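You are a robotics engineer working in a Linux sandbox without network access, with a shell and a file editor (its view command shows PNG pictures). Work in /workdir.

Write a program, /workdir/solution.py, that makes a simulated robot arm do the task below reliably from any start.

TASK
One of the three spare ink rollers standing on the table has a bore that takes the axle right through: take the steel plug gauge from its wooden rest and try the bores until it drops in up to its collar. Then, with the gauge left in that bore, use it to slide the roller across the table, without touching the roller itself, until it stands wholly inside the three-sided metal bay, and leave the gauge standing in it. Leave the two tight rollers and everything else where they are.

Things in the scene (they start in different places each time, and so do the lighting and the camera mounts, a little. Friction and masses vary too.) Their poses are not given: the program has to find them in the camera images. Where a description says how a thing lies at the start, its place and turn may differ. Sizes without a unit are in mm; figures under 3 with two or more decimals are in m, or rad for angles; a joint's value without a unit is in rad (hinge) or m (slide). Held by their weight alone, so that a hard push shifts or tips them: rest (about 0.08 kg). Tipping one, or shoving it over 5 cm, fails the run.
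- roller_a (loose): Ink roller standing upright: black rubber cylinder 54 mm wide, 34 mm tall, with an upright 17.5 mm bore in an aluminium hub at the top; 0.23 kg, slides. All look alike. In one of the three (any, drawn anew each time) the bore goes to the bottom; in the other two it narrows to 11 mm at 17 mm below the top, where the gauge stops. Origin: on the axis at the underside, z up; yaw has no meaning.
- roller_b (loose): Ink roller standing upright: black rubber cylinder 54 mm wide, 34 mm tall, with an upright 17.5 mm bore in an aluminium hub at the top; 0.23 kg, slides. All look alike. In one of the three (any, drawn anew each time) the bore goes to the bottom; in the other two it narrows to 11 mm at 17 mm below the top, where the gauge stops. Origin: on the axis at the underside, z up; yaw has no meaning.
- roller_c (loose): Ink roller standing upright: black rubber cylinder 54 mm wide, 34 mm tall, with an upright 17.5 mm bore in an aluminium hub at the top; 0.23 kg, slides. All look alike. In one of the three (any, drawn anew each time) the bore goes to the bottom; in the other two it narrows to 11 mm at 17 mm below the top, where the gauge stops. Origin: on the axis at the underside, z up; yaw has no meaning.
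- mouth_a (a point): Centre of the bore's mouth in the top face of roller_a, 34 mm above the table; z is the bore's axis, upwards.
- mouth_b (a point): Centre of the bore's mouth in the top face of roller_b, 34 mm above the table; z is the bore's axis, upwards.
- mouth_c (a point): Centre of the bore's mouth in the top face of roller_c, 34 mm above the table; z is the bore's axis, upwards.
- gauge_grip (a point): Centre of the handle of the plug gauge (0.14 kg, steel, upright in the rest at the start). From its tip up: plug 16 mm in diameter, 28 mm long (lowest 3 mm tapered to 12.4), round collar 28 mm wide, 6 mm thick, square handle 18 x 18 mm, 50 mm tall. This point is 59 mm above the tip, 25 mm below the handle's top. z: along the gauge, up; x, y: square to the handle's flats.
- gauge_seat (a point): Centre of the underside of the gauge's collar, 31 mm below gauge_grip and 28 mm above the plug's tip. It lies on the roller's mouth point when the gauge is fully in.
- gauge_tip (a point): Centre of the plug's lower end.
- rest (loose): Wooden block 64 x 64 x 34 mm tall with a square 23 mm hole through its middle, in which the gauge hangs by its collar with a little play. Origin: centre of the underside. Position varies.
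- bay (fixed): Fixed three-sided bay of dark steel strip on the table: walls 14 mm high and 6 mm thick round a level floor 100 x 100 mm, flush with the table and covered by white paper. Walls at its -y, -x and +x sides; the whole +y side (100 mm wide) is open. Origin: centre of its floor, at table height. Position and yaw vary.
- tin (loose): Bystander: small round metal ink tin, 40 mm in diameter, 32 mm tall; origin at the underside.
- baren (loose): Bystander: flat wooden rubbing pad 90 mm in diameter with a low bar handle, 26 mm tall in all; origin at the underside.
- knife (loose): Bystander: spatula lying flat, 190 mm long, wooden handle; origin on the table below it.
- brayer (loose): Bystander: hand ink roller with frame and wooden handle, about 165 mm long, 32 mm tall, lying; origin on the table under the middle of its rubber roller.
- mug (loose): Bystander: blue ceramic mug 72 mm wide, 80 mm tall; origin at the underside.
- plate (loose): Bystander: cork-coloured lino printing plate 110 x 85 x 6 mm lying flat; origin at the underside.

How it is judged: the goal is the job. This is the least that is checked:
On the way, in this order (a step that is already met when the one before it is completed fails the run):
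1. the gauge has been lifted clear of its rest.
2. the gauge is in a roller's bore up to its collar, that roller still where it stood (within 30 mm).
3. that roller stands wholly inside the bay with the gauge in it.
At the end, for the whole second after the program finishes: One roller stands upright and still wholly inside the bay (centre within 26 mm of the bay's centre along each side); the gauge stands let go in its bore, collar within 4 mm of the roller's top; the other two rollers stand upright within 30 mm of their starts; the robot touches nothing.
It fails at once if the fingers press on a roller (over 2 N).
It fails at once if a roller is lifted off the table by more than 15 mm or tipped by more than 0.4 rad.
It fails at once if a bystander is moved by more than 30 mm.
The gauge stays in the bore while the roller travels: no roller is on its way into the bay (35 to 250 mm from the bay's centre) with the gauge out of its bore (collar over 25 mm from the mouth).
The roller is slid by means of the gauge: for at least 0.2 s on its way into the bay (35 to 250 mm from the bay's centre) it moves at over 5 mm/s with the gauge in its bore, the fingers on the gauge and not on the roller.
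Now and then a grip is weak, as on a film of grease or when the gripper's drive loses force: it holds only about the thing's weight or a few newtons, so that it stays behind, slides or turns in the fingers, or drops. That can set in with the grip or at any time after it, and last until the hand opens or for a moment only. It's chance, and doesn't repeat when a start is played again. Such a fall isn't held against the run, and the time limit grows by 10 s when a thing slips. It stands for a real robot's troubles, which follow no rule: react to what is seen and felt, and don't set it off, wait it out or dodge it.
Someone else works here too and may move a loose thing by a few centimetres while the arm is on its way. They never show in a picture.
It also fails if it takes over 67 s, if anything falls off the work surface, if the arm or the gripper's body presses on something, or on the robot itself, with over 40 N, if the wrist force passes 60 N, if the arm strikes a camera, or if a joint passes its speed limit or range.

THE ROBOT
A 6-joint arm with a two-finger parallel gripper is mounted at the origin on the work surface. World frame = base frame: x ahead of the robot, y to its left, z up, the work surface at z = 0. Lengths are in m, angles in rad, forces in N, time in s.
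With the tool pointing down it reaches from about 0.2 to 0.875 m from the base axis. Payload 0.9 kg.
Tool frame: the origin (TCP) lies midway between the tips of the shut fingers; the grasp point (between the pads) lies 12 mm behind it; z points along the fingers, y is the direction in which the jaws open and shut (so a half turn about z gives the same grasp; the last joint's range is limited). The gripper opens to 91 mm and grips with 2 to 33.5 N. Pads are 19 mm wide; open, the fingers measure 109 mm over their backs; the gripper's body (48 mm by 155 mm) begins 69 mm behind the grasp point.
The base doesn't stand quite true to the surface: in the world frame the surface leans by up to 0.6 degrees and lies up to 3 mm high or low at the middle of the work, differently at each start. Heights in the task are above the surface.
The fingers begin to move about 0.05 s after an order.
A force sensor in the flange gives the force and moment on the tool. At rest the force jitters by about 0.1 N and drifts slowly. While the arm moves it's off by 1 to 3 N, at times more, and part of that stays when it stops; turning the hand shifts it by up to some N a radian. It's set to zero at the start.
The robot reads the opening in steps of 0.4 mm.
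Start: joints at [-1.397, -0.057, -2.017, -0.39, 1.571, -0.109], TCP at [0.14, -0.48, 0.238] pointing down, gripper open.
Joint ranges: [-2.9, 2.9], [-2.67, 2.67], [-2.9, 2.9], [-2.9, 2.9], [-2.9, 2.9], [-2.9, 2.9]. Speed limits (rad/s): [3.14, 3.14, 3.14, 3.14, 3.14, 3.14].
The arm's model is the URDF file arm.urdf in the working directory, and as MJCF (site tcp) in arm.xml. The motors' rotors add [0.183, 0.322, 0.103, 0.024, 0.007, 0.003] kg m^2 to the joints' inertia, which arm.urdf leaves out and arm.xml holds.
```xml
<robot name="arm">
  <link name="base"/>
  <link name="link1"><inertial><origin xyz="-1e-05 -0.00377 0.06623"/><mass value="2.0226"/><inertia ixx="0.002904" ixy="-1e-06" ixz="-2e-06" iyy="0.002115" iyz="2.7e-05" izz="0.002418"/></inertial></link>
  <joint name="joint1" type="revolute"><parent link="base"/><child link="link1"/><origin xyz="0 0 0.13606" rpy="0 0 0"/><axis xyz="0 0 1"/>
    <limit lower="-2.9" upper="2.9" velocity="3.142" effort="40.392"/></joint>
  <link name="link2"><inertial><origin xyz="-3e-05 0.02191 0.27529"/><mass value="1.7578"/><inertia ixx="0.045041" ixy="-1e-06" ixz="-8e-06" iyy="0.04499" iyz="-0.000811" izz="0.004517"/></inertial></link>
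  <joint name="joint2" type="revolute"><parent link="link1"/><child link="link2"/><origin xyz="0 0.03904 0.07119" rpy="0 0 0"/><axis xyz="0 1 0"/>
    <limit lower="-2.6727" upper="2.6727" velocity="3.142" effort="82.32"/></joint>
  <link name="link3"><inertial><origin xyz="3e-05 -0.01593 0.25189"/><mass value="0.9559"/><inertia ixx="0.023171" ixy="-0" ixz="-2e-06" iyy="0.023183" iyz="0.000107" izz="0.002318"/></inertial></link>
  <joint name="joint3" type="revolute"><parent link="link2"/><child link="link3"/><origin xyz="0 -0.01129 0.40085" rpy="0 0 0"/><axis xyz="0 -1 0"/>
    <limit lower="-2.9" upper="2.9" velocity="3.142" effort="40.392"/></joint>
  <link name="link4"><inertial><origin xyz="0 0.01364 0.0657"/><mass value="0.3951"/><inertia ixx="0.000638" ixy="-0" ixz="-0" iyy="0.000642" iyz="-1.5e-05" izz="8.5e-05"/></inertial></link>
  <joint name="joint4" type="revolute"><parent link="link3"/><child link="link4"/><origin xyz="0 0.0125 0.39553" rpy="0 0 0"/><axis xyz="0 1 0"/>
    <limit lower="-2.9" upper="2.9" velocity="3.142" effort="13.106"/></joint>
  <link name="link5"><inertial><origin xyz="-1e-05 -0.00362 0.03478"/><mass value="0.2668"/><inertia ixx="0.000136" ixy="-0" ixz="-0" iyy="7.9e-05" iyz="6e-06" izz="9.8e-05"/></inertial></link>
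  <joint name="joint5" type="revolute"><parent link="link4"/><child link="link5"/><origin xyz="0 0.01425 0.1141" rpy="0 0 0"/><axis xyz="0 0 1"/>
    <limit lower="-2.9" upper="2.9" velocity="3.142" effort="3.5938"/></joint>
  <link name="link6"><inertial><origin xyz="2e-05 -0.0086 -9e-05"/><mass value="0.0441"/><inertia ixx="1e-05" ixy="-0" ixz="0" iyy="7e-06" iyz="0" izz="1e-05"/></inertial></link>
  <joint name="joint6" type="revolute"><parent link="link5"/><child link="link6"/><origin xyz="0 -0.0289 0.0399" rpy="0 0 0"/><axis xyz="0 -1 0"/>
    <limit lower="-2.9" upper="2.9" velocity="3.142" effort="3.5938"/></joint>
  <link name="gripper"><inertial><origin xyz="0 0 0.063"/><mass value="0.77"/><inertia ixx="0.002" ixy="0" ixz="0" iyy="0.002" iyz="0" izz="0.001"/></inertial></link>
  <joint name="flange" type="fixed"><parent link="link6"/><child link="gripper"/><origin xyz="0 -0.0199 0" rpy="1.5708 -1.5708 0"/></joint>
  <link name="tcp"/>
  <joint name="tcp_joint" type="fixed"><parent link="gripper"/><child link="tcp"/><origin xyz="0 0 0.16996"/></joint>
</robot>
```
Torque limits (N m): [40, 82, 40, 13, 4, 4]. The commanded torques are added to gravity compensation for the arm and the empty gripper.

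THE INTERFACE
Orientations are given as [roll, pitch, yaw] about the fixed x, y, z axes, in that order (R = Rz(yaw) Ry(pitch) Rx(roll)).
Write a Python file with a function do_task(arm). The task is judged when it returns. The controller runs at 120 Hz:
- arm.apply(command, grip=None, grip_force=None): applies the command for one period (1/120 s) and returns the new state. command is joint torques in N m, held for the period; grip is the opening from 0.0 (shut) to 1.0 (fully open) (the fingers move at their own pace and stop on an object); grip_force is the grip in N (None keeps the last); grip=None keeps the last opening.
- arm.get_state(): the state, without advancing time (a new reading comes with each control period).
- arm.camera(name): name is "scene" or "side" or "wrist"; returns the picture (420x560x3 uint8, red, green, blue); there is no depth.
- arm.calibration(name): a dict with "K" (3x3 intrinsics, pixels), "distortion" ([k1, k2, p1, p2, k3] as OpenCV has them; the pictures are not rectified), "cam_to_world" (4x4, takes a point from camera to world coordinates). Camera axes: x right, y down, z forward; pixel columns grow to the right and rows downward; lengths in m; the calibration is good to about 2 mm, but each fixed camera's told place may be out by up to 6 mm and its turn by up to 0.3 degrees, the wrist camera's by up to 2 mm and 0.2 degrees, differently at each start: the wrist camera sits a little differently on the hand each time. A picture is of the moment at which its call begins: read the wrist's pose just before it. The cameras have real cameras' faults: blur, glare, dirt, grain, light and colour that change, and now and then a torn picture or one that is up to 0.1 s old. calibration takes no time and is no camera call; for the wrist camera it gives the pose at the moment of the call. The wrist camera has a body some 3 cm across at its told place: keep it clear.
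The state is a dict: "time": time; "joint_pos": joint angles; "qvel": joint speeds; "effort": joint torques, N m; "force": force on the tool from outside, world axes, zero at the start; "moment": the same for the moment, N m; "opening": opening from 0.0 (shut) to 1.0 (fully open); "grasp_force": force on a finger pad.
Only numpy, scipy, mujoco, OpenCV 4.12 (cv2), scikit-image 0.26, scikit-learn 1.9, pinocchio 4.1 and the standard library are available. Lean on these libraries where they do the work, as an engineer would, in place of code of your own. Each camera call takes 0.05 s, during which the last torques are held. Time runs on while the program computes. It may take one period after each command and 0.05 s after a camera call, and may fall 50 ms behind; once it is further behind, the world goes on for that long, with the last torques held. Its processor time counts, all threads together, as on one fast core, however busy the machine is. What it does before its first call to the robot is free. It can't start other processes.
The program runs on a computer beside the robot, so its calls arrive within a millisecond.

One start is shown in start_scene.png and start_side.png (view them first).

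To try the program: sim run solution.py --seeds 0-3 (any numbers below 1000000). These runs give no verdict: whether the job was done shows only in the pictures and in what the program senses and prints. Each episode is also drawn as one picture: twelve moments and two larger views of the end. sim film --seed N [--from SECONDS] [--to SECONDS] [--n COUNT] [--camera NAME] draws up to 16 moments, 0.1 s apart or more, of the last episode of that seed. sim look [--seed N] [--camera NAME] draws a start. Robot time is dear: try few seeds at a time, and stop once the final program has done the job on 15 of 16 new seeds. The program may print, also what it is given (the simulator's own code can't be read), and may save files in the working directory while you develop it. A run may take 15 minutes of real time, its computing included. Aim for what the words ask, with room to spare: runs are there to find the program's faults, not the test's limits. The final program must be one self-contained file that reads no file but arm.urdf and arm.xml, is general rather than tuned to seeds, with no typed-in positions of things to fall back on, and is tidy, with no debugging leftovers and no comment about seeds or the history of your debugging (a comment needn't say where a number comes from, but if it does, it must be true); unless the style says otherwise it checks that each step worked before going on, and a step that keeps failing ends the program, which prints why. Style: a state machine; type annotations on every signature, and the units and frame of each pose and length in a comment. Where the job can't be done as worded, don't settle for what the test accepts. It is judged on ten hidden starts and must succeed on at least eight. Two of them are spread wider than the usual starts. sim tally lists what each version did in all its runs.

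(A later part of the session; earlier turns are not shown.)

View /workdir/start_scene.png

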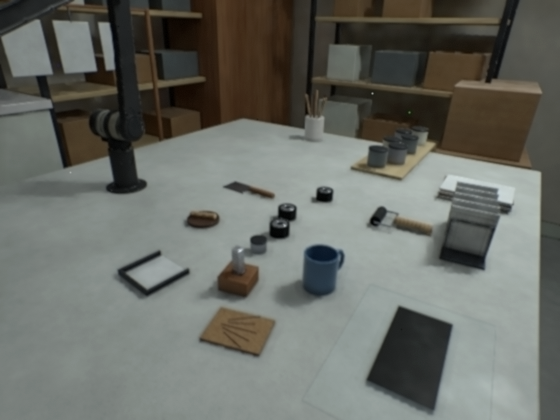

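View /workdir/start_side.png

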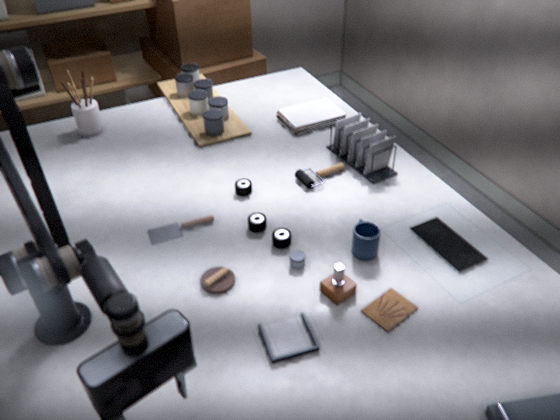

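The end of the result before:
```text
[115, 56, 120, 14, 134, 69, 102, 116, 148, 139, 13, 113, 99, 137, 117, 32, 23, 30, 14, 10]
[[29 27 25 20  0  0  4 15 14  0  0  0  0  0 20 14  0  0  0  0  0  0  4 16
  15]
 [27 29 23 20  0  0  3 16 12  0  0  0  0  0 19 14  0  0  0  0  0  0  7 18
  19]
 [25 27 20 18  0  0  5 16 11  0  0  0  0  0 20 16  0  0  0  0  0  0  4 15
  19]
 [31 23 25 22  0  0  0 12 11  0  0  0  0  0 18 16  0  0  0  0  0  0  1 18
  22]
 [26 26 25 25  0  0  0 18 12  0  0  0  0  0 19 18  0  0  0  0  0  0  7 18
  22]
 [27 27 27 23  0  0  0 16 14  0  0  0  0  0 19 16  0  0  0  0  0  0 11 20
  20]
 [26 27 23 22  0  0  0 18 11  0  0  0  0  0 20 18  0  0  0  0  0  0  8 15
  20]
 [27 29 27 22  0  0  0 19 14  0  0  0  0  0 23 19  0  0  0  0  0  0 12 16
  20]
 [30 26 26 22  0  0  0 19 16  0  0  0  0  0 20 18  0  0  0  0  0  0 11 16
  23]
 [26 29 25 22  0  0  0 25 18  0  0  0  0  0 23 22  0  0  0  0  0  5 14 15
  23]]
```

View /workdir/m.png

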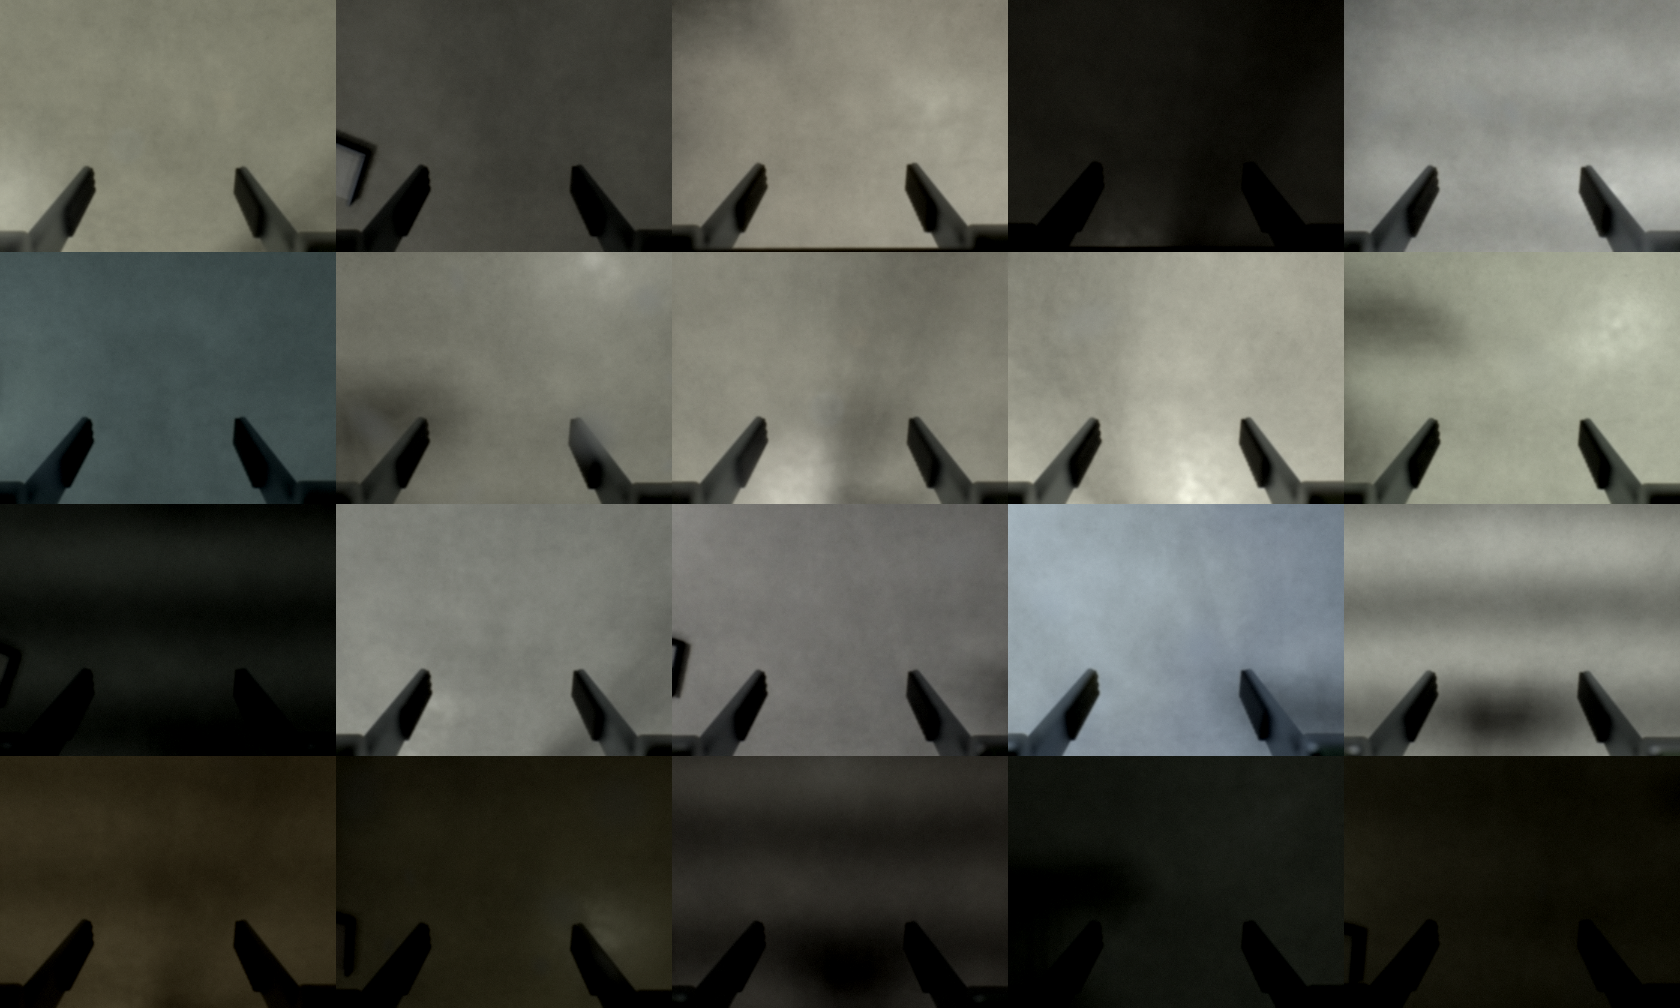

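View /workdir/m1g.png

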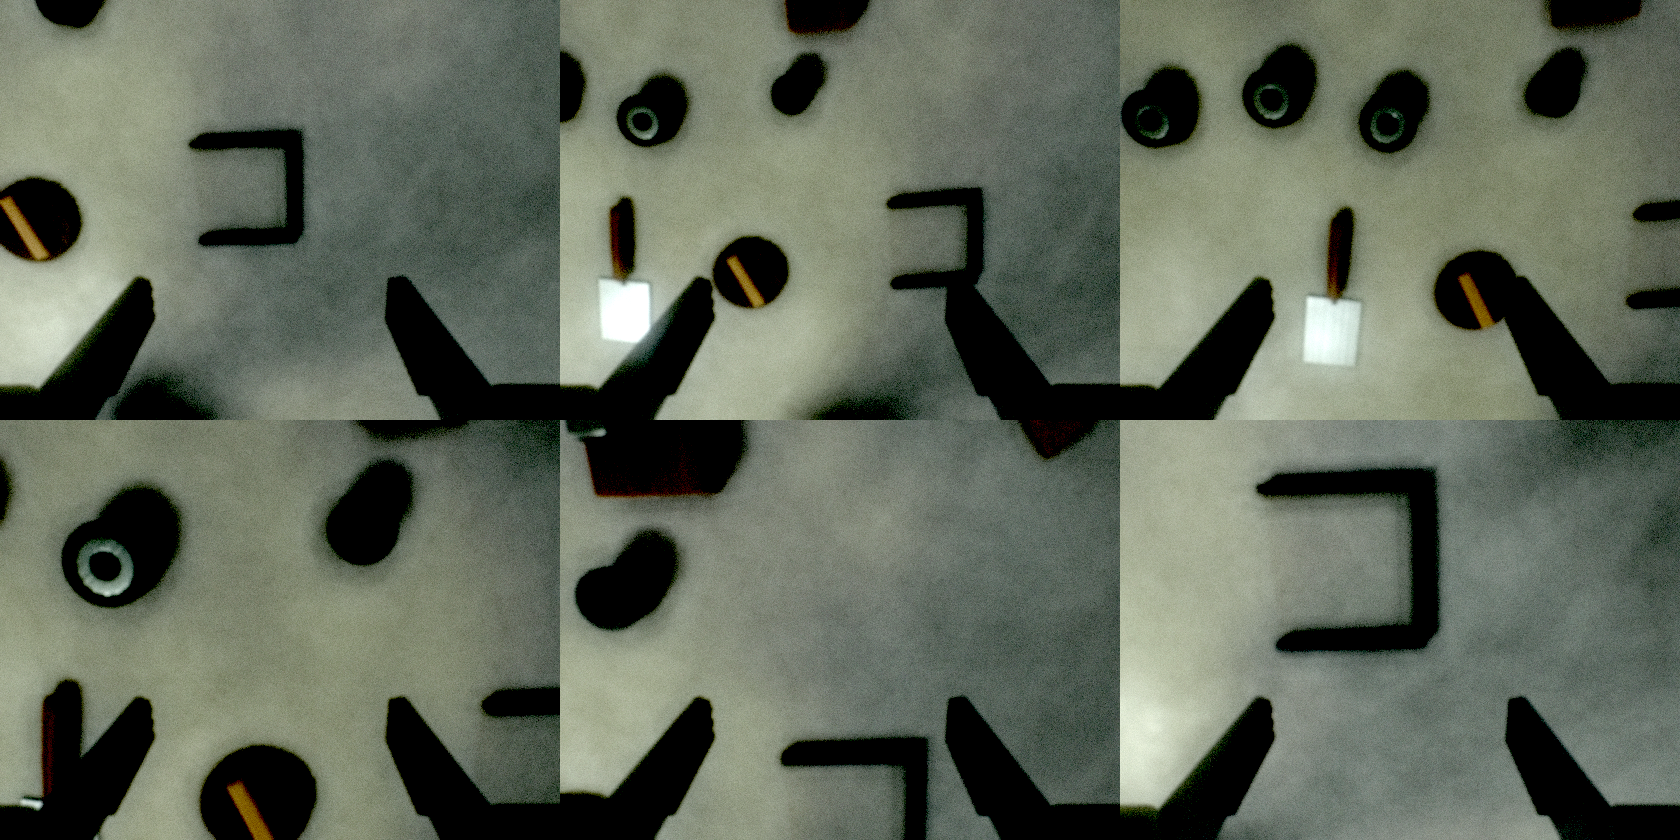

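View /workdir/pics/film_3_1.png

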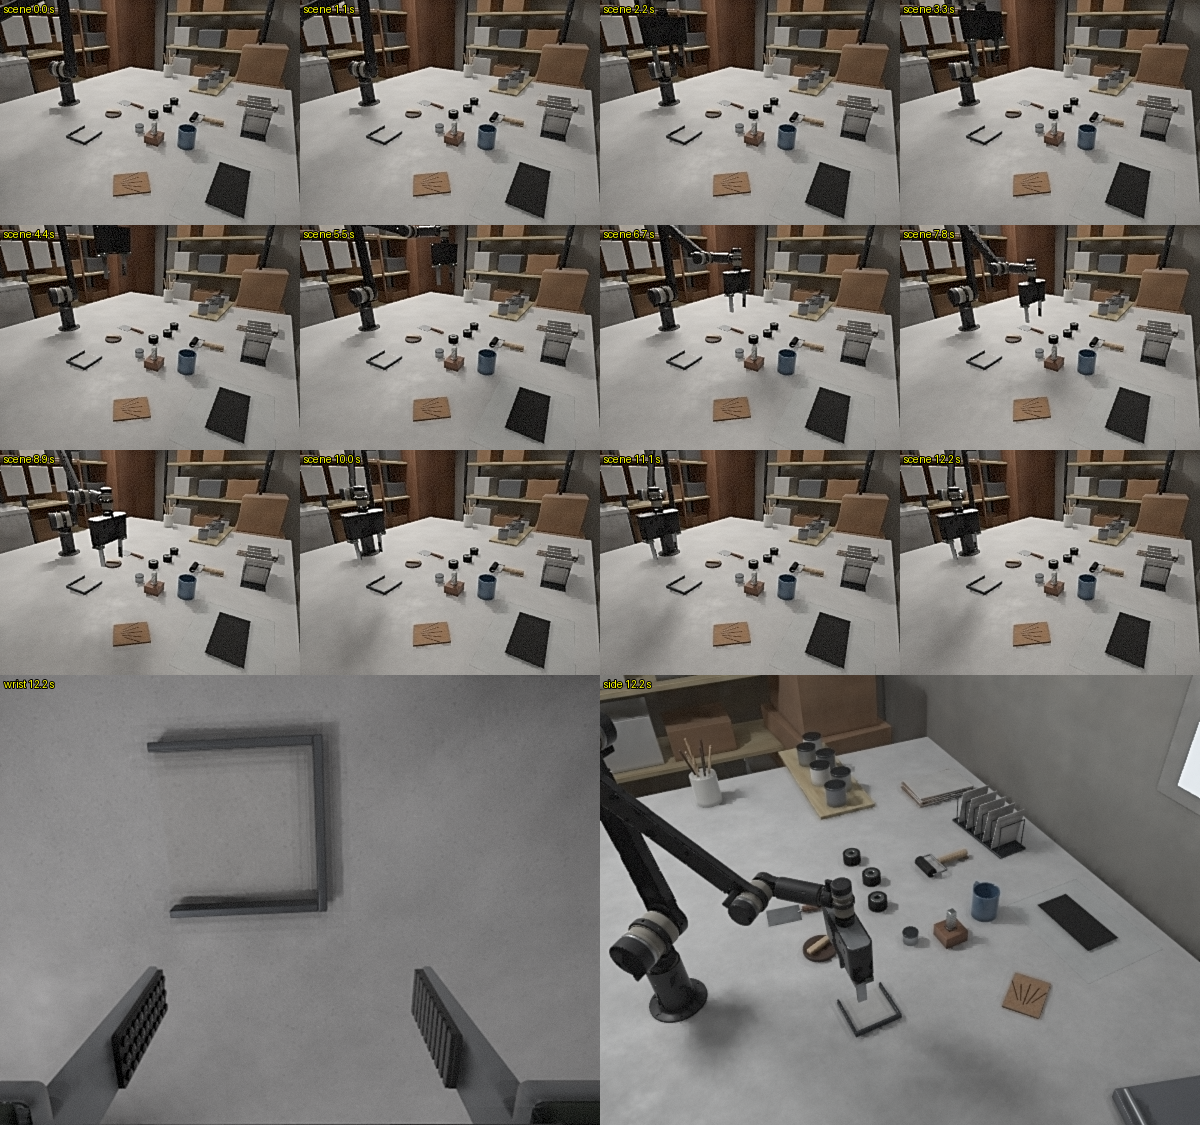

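```bash
cd /workdir; for c in scene side; do for s in $(seq 2 21); do sim look --seed $s --camera $c; done > /tmp/l_$c.txt; done; python -c "
import cv2,numpy as np
for c,sl in (('scene',np.s_[150:370,90:450]),('side',np.s_[150:380,120:450])):
  fs=[l.split()[-1] for l in open(f'/tmp/l_{c}.txt')]
  ims=[cv2.imread(f)[sl] for f in fs]
  cv2.imwrite(f'm_{c}.png',np.vstack([np.hstack(ims[i:i+5]) for i in range(0,20,5)]))
"
```

View /workdir/m_scene.png

View /workdir/m_side.png

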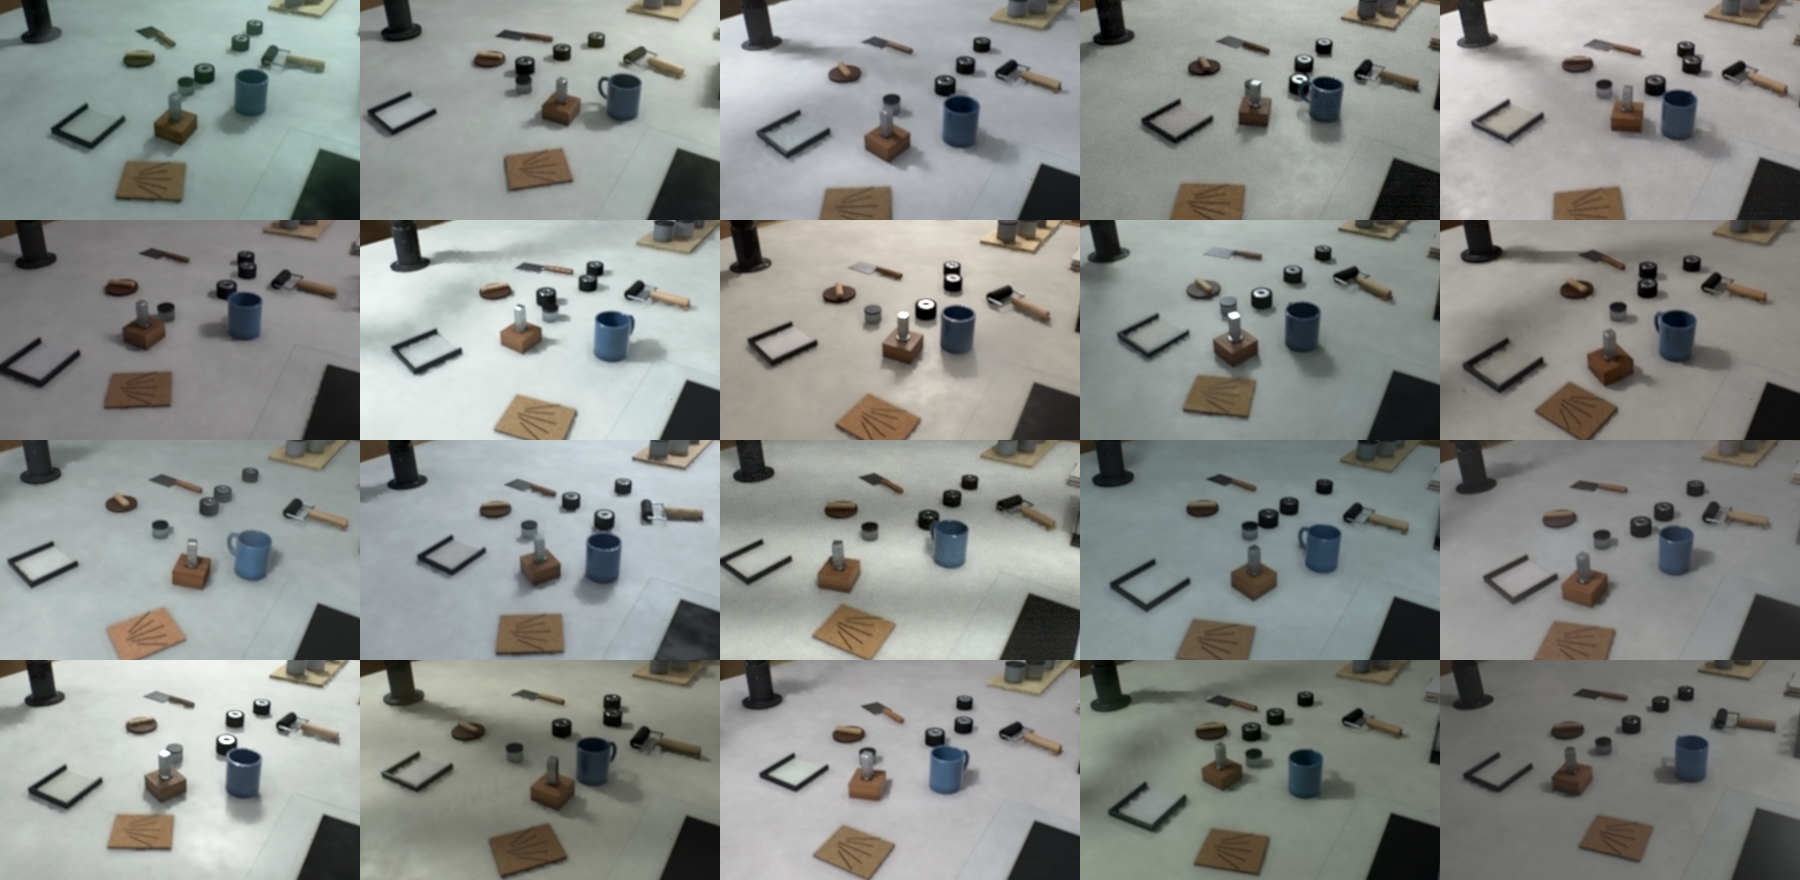

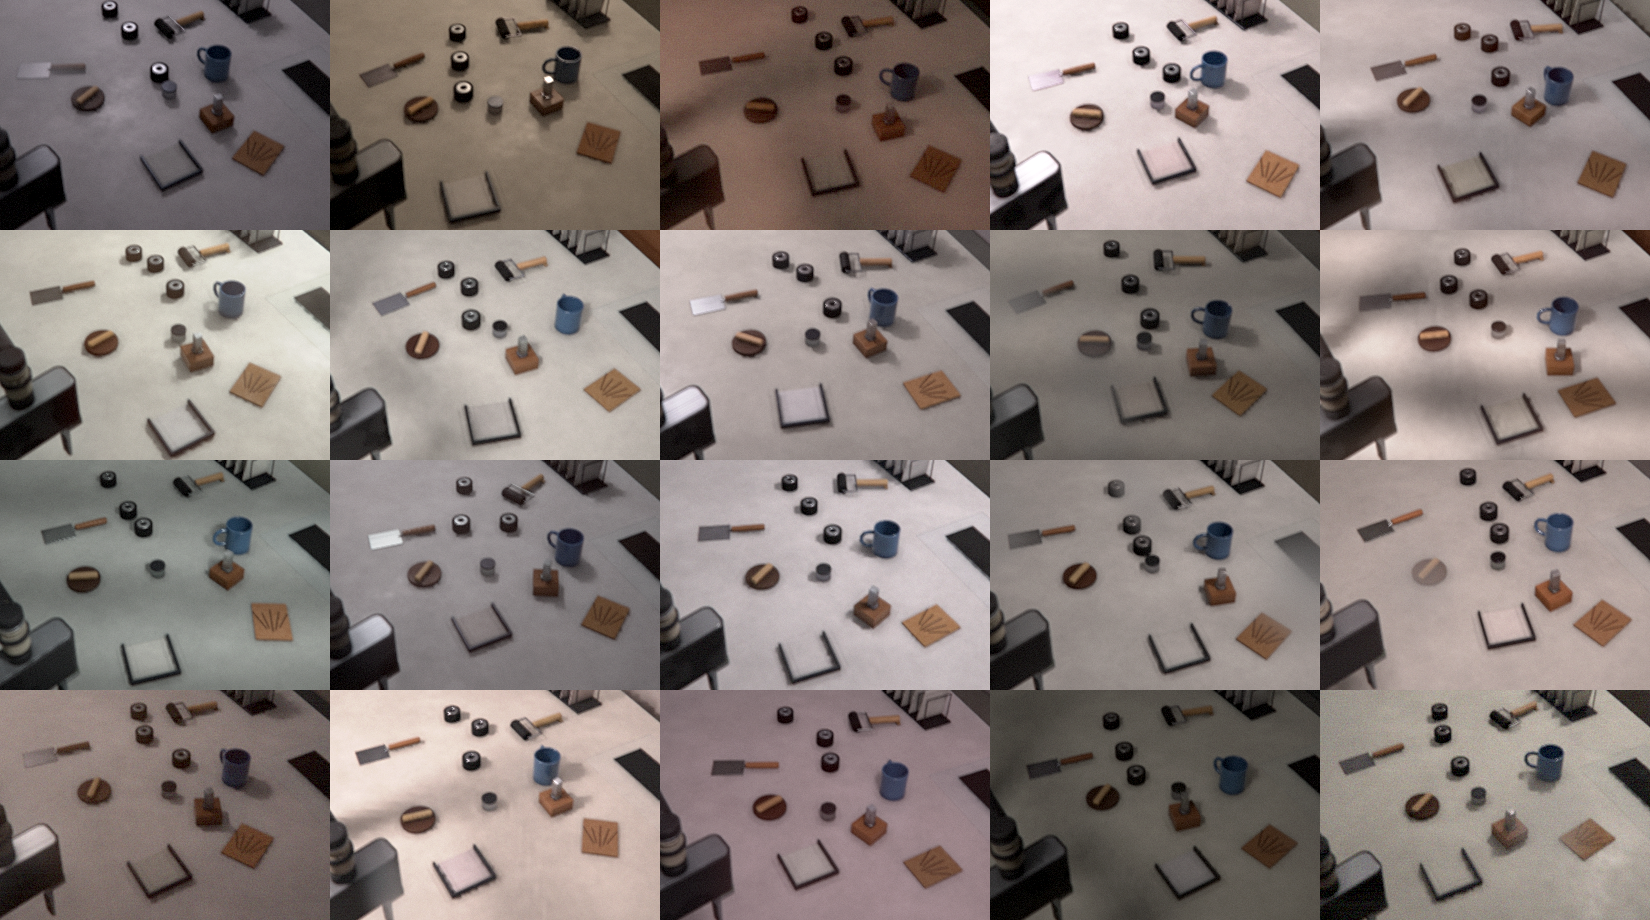

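```bash
cd /workdir; cat > dev/p2.py <<'E'
import pickle, os, time, numpy as np
def do_task(arm):
    out={}
    for n in ['scene','side','wrist']:
        c=arm.calibration(n); ims=[]
        for i in range(3):
            ims.append(arm.camera(n)); arm.apply(np.zeros(6))
        out[n]=(c,ims)
    out['state']=arm.get_state()
    f=f'data/st_{os.getpid()}.pk'; pickle.dump(out,open(f,'wb')); print(f)
E
sim run dev/p2.py --seeds 2-21 > /tmp/o.txt; python - <<'E'
import re,os
t=open('/tmp/o.txt').read()
for s,f in re.findall(r'seed (\d+): ran.*?(data/st_\d+.pk)',t,re.S): os.rename(f,f'data/still_{int(s):02d}.pk')
E
head -8 /tmp/o.txt; ls data; sim tally
```

```text
seed 2: ran (1.82 s)
  peaks (forces smoothed over 0.04 s; joint_speed as a share of its limit): {'wrist_N': 0.43, 'joint_speed': 0.02}
  printed:
    data/st_8017.pk
seed 3: ran (1.82 s)
  peaks (forces smoothed over 0.04 s; joint_speed as a share of its limit): {'wrist_N': 0.4, 'joint_speed': 0.02}
  printed:
    data/st_8021.pk
p1_0_1387.pk
p1_1_1388.pk
still_02.pk
still_03.pk
still_04.pk
still_05.pk
still_06.pk
still_07.pk
still_08.pk
still_09.pk
still_10.pk
still_11.pk
still_12.pk
still_13.pk
still_14.pk
still_15.pk
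still_16.pk
still_17.pk
still_18.pk
still_19.pk
still_20.pk
still_21.pk
version 1, dev/p0.py: 1 runs, on seeds 1; peak wrist force 0 N, highest fall 0 mm
version 2, dev/p1.py: 2 runs, on seeds 1-2; peak wrist force 2 N, highest fall 0 mm
version 3, dev/p2.py: 20 runs, on seeds 2-21; peak wrist force 0 N, highest fall 0 mm
The program as it stands hasn't run.
```

```bash
cd /workdir; cat > dev/v2.py <<'E'
import pickle,cv2,numpy as np,glob
np.set_printoptions(precision=4,suppress=True,linewidth=150)
def proj(c,P):
    T=np.array(c['cam_to_world']); X=(P-T[:3,3])@T[:3,:3]; x=X[...,:2]/X[...,2:]; r=(x*x).sum(-1,keepdims=True); k=c['distortion']
    x=x*(1+k[0]*r+k[1]*r*r); return (x*np.diag(c['K'])[:2]+c['K'][:2,2]).astype(np.float32)
xs=np.arange(.15,.95,.002); ys=np.arange(-.6,.5,.002)
G=np.stack(np.meshgrid(xs,ys,indexing='ij'),-1)
rows=[]
for f in sorted(glob.glob('data/still*'))[:8]:
    D=pickle.load(open(f,'rb')); o=[]
    print(D['wrist'][0]['K'].ravel(),D['wrist'][0]['distortion'],D['side'][0]['distortion'],D['scene'][0]['cam_to_world'][:3,3])
    for n in ['scene','side']:
        c,ims=D[n]; im=np.median(ims,0).astype(np.float32)
        uv=proj(c,np.dstack([G,np.full(G.shape[:2],0.0)]))
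        w=cv2.remap(im,uv,None,cv2.INTER_LINEAR); w/=np.median(w.reshape(-1,3),0); o.append(w)
    rows.append(np.clip((o[0]+o[1])*90,0,255)[::-1,::-1,::-1].astype(np.uint8))
cv2.imwrite('m.png',np.vstack([np.hstack(rows[:3]),np.hstack(rows[3:6])]))
E
python dev/v2.py
```

View /workdir/m.png

```text
[427.1167   0.     279.8033   0.     427.1167 213.1633   0.       0.       1.    ] [0. 0. 0. 0. 0.] [0.0188 0.     0.     0.     0.    ] [ 1.0372 -0.6669  0.4704]
[427.1167   0.     279.8033   0.     427.1167 213.1633   0.       0.       1.    ] [0. 0. 0. 0. 0.] [0.0188 0.     0.     0.     0.    ] [ 1.0326 -0.6804  0.4764]
[427.1167   0.     279.8033   0.     427.1167 213.1633   0.       0.       1.    ] [0. 0. 0. 0. 0.] [0.0188 0.     0.     0.     0.    ] [ 1.0377 -0.6531  0.4773]
[427.1167   0.     279.8033   0.     427.1167 213.1633   0.       0.       1.    ] [0. 0. 0. 0. 0.] [0.0188 0.     0.     0.     0.    ] [ 1.0252 -0.686   0.468 ]
[427.1167   0.     279.8033   0.     427.1167 213.1633   0.       0.       1.    ] [0. 0. 0. 0. 0.] [0.0188 0.     0.     0.     0.    ] [ 1.0238 -0.6764  0.4797]
[427.1167   0.     279.8033   0.     427.1167 213.1633   0.       0.       1.    ] [0. 0. 0. 0. 0.] [0.0188 0.     0.     0.     0.    ] [ 1.0109 -0.6906  0.4478]
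[427.1167   0.     279.8033   0.     427.1167 213.1633   0.       0.       1.    ] [0. 0. 0. 0. 0.] [0.0188 0.     0.     0.     0.    ] [ 1.0536 -0.6702  0.4485]
[427.1167   0.     279.8033   0.     427.1167 213.1633   0.       0.       1.    ] [0. 0. 0. 0. 0.] [0.0188 0.     0.     0.     0.    ] [ 1.0294 -0.6611  0.4605]
```

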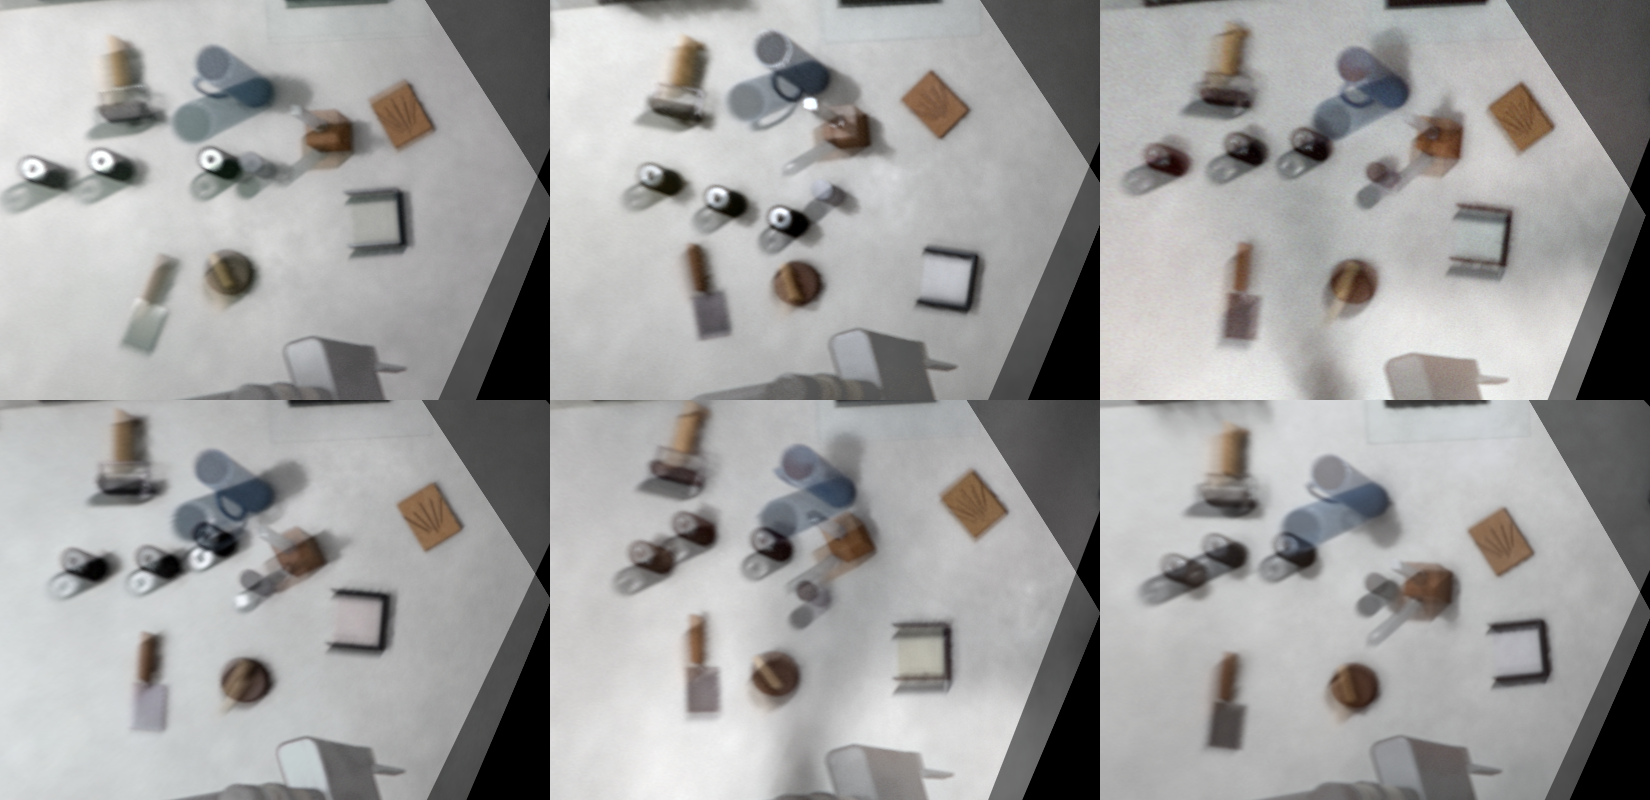

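```bash
cd /workdir; cat > dev/vis.py <<'E'
from __future__ import annotations
from dataclasses import dataclass
import numpy as np, cv2
Array=np.ndarray
@dataclass
class Prism:
    xy: Array; normal: Array; top: float; bottom: float=0.0
def disc(r,top,bottom=0.0,n=24):
    a=np.arange(n)*2*np.pi/n; N=np.c_[np.cos(a),np.sin(a)]
    return Prism(r*N,N,top,bottom)
def polygon(corners,top,bottom=0.0,step=0.01):
    P=[];N=[];c=np.array(corners,float)
    for a,b in zip(c,np.roll(c,-1,0)):
        L=np.linalg.norm(b-a); k=int(round(L/step))
        for t in (np.arange(k)+.5)/max(k,1):
            P.append(a+t*(b-a)); N.append([(b-a)[1]/L,-(b-a)[0]/L])
    return Prism(np.array(P),np.array(N),top,bottom)
def square(h,top,bottom=0.,step=.01): return polygon([(-h,-h),(h,-h),(h,h),(-h,h)],top,bottom,step)
ROLLER=disc(.027,.034); REST=square(.032,.034); TIN=disc(.02,.032); MUG=disc(.036,.08); BAREN=disc(.045,.012)
BAY=polygon([(-.056,-.056),(.056,-.056),(.056,.05),(.05,.05),(.05,-.05),(-.05,-.05),(-.05,.05),(-.056,.05)],.014,step=.015)
class View:
    def __init__(s,c,im,bg=None):
        s.K=np.array(c['K']); s.k=np.array(c['distortion']); T=np.array(c['cam_to_world']); s.R=T[:3,:3]; s.eye=T[:3,3].copy()
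        im=cv2.GaussianBlur(im.astype(np.float32),(0,0),0.8); s.im=im
        small=cv2.resize(im,None,fx=.25,fy=.25,interpolation=cv2.INTER_AREA)
        g=small.mean(2); 
        tab=cv2.morphologyEx(cv2.medianBlur(g,3),cv2.MORPH_CLOSE,np.ones((15,15),np.uint8))
        w=(g>0.85*tab).astype(np.float32)+1e-3
        bg=cv2.GaussianBlur(small*w[...,None],(0,0),4)/cv2.GaussianBlur(w,(0,0),4)[...,None]
        r=im/(cv2.resize(bg,im.shape[1::-1])+1); s.r=r
        s.f={'dark':np.clip(1-r.mean(2),0,1),'wood':np.clip(2*(r[...,0]-r[...,2])/(r[...,0]+r[...,2]+.3),0,1),'blue':np.clip(2*(r[...,2]-r[...,0])/(r[...,0]+r[...,2]+.3),0,1)}
    def project(s,P):
        X=(P-s.eye)@s.R; x=X[...,:2]/X[...,2:]; r=(x*x).sum(-1,keepdims=True)
        return x*(1+s.k[0]*r+s.k[1]*r*r)*np.diag(s.K)[:2]+s.K[:2,2]
    def sample(s,f,uv):
        return cv2.remap(s.f[f],uv.astype(np.float32),None,cv2.INTER_LINEAR,borderMode=cv2.BORDER_REPLICATE)
    def outline(s,m,poses):
        e=np.exp(1j*poses[:,2:3]); p=(m.xy@[1,1j])*e+(poses[:,:2]@[1,1j])[:,None]; n=(m.normal@[1,1j])*e
        facing=((s.eye[0]+1j*s.eye[1]-p)*n.conj()).real>0
        z=np.where(facing,m.bottom,m.top); q=p+1e-3j*n
        uv=s.project(np.dstack([p.real,p.imag,z])); t=s.project(np.dstack([q.real,q.imag,z]))-uv
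        t/=np.linalg.norm(t,axis=2,keepdims=True)
        return uv,np.dstack([-t[...,1],t[...,0]])
    def score(s,m,f,poses,gap=1.5):
        uv,n=s.outline(m,poses)
        d=s.sample(f,uv-gap*n)-s.sample(f,uv+gap*n)
        return (d/(abs(d)+.5)).mean(1)
def grid(*axes): return np.stack(np.meshgrid(*axes,indexing='ij'),-1).reshape(-1,len(axes))
def refine(score,pose,reach,turn,levels=4):
    for i in range(levels):
        a=np.linspace(-1,1,7); G=pose+grid(a*reach,a*reach,np.linspace(-1,1,5)*turn if turn else [0.])
        v=score(G); pose=G[v.argmax()]; reach/=2.5; turn/=2.5
    return pose,v.max()
def detect(views,m,f,yaws,count,solid=True,cands=6):
    cells=grid(np.arange(.25,.86,.007),np.arange(-.5,.56,.007))
    if solid:
        P=np.c_[cells,np.full(len(cells),m.top/3)]
        keep=np.min([v.sample(f,v.project(P)[:,None])[:,0] for v in views],0)>.15
    else:
        P=np.c_[cells,np.full(len(cells),0)]
        keep=np.ones(len(cells),bool)
        for v in views:
            uv=v.project(P); near=cv2.dilate(v.f[f],np.ones((41,41),np.uint8)); keep&=(cv2.remap(near,uv[:,None].astype(np.float32),None,0)[:,0]>.3)&(v.sample(f,uv[:,None])[:,0]<.2)
        keep&=(np.arange(len(cells))%2==0)
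    cells=cells[keep]
    poses=np.concatenate([np.c_[cells,np.full(len(cells),y)] for y in yaws])
    sc=sum(np.concatenate([v.score(m,f,poses[i:i+2000],2.5) for i in range(0,len(poses),2000)]) for v in views)
    out=[]
    for i in range(cands):
        p=poses[sc.argmax()]; sc[np.linalg.norm(poses[:,:2]-p[:2],axis=1)<.04]=-9
        fits=[refine(lambda G:v.score(m,f,G),p,.009,.2 if len(yaws)>1 else 0,3) for v in views]
        out.append((np.mean([x[1] for x in fits]),np.array([x[0] for x in fits]),[x[1] for x in fits]))
    out.sort(key=lambda o:-o[0]); return out,len(poses)
E
cat > dev/t1.py <<'E'
import sys,pickle,glob,time; sys.path.insert(0,'dev')
from vis import *
np.set_printoptions(precision=3,suppress=True,linewidth=150)
out=[]
for f in sorted(glob.glob('data/still*')):
    D=pickle.load(open(f,'rb')); t=time.process_time()
    V=[View(D[n][0],np.median(D[n][1],0)) for n in ('scene','side')]
    dr=[cv2.resize(np.clip(v.r*170,0,255).astype(np.uint8)[...,::-1],None,fx=2,fy=2) for v in V]; line=f[-5:-3]
    for name,m,ft,yaws,cnt,solid in [('rol',ROLLER,'dark',[0],3,True),('rest',REST,'wood',np.arange(6)*np.pi/12,1,True),('mug',MUG,'blue',[0],1,True),('bay',BAY,'dark',np.arange(-4,5)*.15,1,False)]:
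        r,n=detect(V,m,ft,yaws,cnt,solid,cnt+2)
        line+=f' | {name} {n} {np.array([x[0] for x in r[:cnt+1]])} {((r[0][1][0]-r[0][1][1])[:2]*1000).round()}'
        if name in('rest','bay'): line+=str(r[0][1].mean(0))
        for x in r[:cnt]:
            for v,d,p in zip(V,dr,x[1]):
                for u in v.outline(m,p[None])[0][0]: cv2.circle(d,tuple(int(a) for a in u*2+1),1,(0,255,0),-1)
    print(line,round(time.process_time()-t,2)); out.append(cv2.resize(np.hstack([dr[0][320:640,180:820],dr[1][290:770,260:860][::3,::3].repeat(2,0).repeat(2,1)]),None,fx=.6,fy=.6,interpolation=cv2.INTER_AREA))
out.append(out[0]*0)
cv2.imwrite('m.png',np.vstack([np.hstack(out[i:i+3]) for i in range(0,21,3)]))
E
OMP_NUM_THREADS=1 python dev/t1.py
```

View /workdir/m.png

```text
02 | rol 1634 [0.419 0.398 0.308 0.293] [ -9. -10.] | rest 2274 [0.314 0.214] [-10.  -5.][ 0.673 -0.173  0.07 ] | mug 99 [0.242 0.068] [-5. -7.] | bay 24759 [0.435 0.227] [-1. -3.][ 0.508 -0.257  0.082] 1.76
03 | rol 1612 [0.446 0.434 0.405 0.317] [ 3. -2.] | rest 3072 [0.256 0.216] [0. 2.][ 0.687 -0.106  0.124] | mug 65 [0.128 0.051] [-6. -5.] | bay 28692 [0.435 0.251] [13.  2.][ 0.393 -0.298 -0.15 ] 1.38
04 | rol 1859 [0.516 0.511 0.483 0.342] [-6. 11.] | rest 2940 [0.341 0.239] [-8.  6.][ 0.662 -0.191 -0.104] | mug 77 [0.201 0.055] [1. 0.] | bay 27774 [0.437 0.219] [-9.  4.][ 0.473 -0.265 -0.118] 1.33
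05 | rol 1572 [0.439 0.434 0.331 0.321] [-3. -8.] | rest 2322 [0.235 0.192] [-2. -5.][ 0.636 -0.114  0.448] | mug 109 [0.236 0.119] [ 11. -13.] | bay 26298 [0.454 0.241] [ 6. -5.][ 0.509 -0.222 -0.09 ] 1.34
06 | rol 1764 [0.476 0.45  0.395 0.318] [-11.  -1.] | rest 2730 [0.341 0.195] [-10.   1.][ 0.66  -0.111  0.456] | mug 94 [0.222 0.059] [ -1. -11.] | bay 27396 [0.424 0.222] [-7. -6.][ 0.44  -0.25   0.042] 1.36
07 | rol 1723 [0.403 0.375 0.364 0.31 ] [ 1. -1.] | rest 2988 [0.257 0.223] [1. 1.][ 0.575 -0.173 -0.03 ] | mug 28 [0.169 0.147] [-7. -9.] | bay 29304 [0.431 0.229] [5. 0.][ 0.448 -0.342  0.092] 1.18
08 | rol 1389 [0.446 0.438 0.405 0.304] [16. -3.] | rest 2550 [0.252 0.215] [10.  5.][ 0.604 -0.158 -0.058] | mug 107 [0.263 0.07 ] [17.  1.] | bay 29412 [0.455 0.141] [14.  4.][ 0.466 -0.295 -0.21 ] 1.38
09 | rol 1549 [0.427 0.401 0.35  0.317] [-0.  4.] | rest 2748 [0.262 0.261] [-0.  2.][ 0.669 -0.122  0.108] | mug 101 [0.198 0.06 ] [14. -9.] | bay 28089 [0.443 0.224] [-0. -1.][ 0.438 -0.238 -0.222] 1.2
10 | rol 1719 [0.472 0.459 0.44  0.294] [-1. -4.] | rest 2316 [0.273 0.222] [-0. -2.][ 0.647 -0.182  1.281] | mug 103 [0.226 0.059] [  4. -10.] | bay 27459 [0.401 0.21 ] [ 5. -8.][ 0.465 -0.23  -0.102] 1.33
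11 | rol 2031 [0.483 0.444 0.387 0.337] [ -1. -16.] | rest 2832 [0.33  0.258] [-6. -8.][ 0.675 -0.213  1.181] | mug 112 [0.239 0.106] [  3. -19.] | bay 26208 [0.434 0.222] [-2. -7.][ 0.498 -0.316 -0.032] 1.32
12 | rol 1302 [0.448 0.392 0.381 0.32 ] [ 18. -17.] | rest 2340 [0.322 0.198] [  6. -10.][ 0.694 -0.146  0.32 ] | mug 135 [0.259 0.088] [  7. -11.] | bay 28737 [0.472 0.124] [14. -7.][ 0.412 -0.293 -0.182] 1.35
13 | rol 1452 [0.435 0.421 0.418 0.311] [ 3. -5.] | rest 2592 [0.285 0.198] [1. 0.][ 0.658 -0.158  1.071] | mug 101 [0.204 0.056] [  7. -10.] | bay 27738 [0.429 0.219] [5. 1.][ 0.455 -0.215  0.02 ] 1.42
14 | rol 1553 [0.502 0.5   0.457 0.328] [ 0. 13.] | rest 2646 [0.26  0.258] [-4.  7.][ 0.605 -0.249  0.374] | mug 108 [0.224 0.077] [-3.  8.] | bay 29484 [0.451 0.228] [0. 5.][ 0.416 -0.304 -0.082] 1.21
15 | rol 1433 [0.472 0.47  0.424 0.323] [ 8. -1.] | rest 2568 [0.282 0.218] [7. 0.][ 0.688 -0.203  1.357] | mug 128 [0.26  0.105] [ 9. -3.] | bay 29250 [0.467 0.152] [15. -2.][ 0.524 -0.312 -0.08 ] 1.21
16 | rol 1509 [0.495 0.492 0.485 0.304] [ 3. -0.] | rest 2520 [0.324 0.213] [-3.  2.][ 0.657 -0.238  0.106] | mug 125 [0.259 0.077] [ 1. -0.] | bay 27936 [0.464 0.253] [0. 3.][ 0.515 -0.272 -0.182] 1.31
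17 | rol 1557 [0.419 0.401 0.337 0.3  ] [0. 3.] | rest 2496 [0.252 0.202] [4. 3.][ 0.633 -0.179  1.159] | mug 58 [0.158 0.076] [-4. -9.] | bay 28161 [0.437 0.237] [ 9. -1.][ 0.453 -0.289  0.082] 1.44
18 | rol 1703 [0.496 0.453 0.39  0.256] [  4. -14.] | rest 2406 [0.277 0.177] [-1. -9.][ 0.699 -0.158  0.02 ] | mug 97 [0.244 0.107] [  7. -14.] | bay 28404 [0.432 0.218] [ 11. -11.][ 0.405 -0.253  0.104] 1.3
19 | rol 1537 [0.489 0.487 0.445 0.318] [-11.   1.] | rest 3018 [0.302 0.228] [-8.  1.][ 0.61  -0.179  0.432] | mug 102 [0.264 0.081] [-6. -2.] | bay 28782 [0.48  0.241] [-5.  0.][ 0.431 -0.224  0.09 ] 1.15
20 | rol 1851 [0.518 0.517 0.502 0.333] [6. 1.] | rest 3138 [0.306 0.248] [-1.  3.][ 0.579 -0.153  1.423] | mug 120 [0.307 0.091] [ 4. -2.] | bay 29178 [0.464 0.237] [0. 2.][ 0.51  -0.303  0.084] 1.1
21 | rol 1647 [0.494 0.489 0.487 0.316] [-1. 21.] | rest 2232 [0.222 0.212] [-4. 12.][ 0.565 -0.189  0.154] | mug 109 [0.23  0.092] [ 9. 20.] | bay 29601 [0.441 0.213] [-7.  8.][ 0.387 -0.238  0.016] 1.15
```

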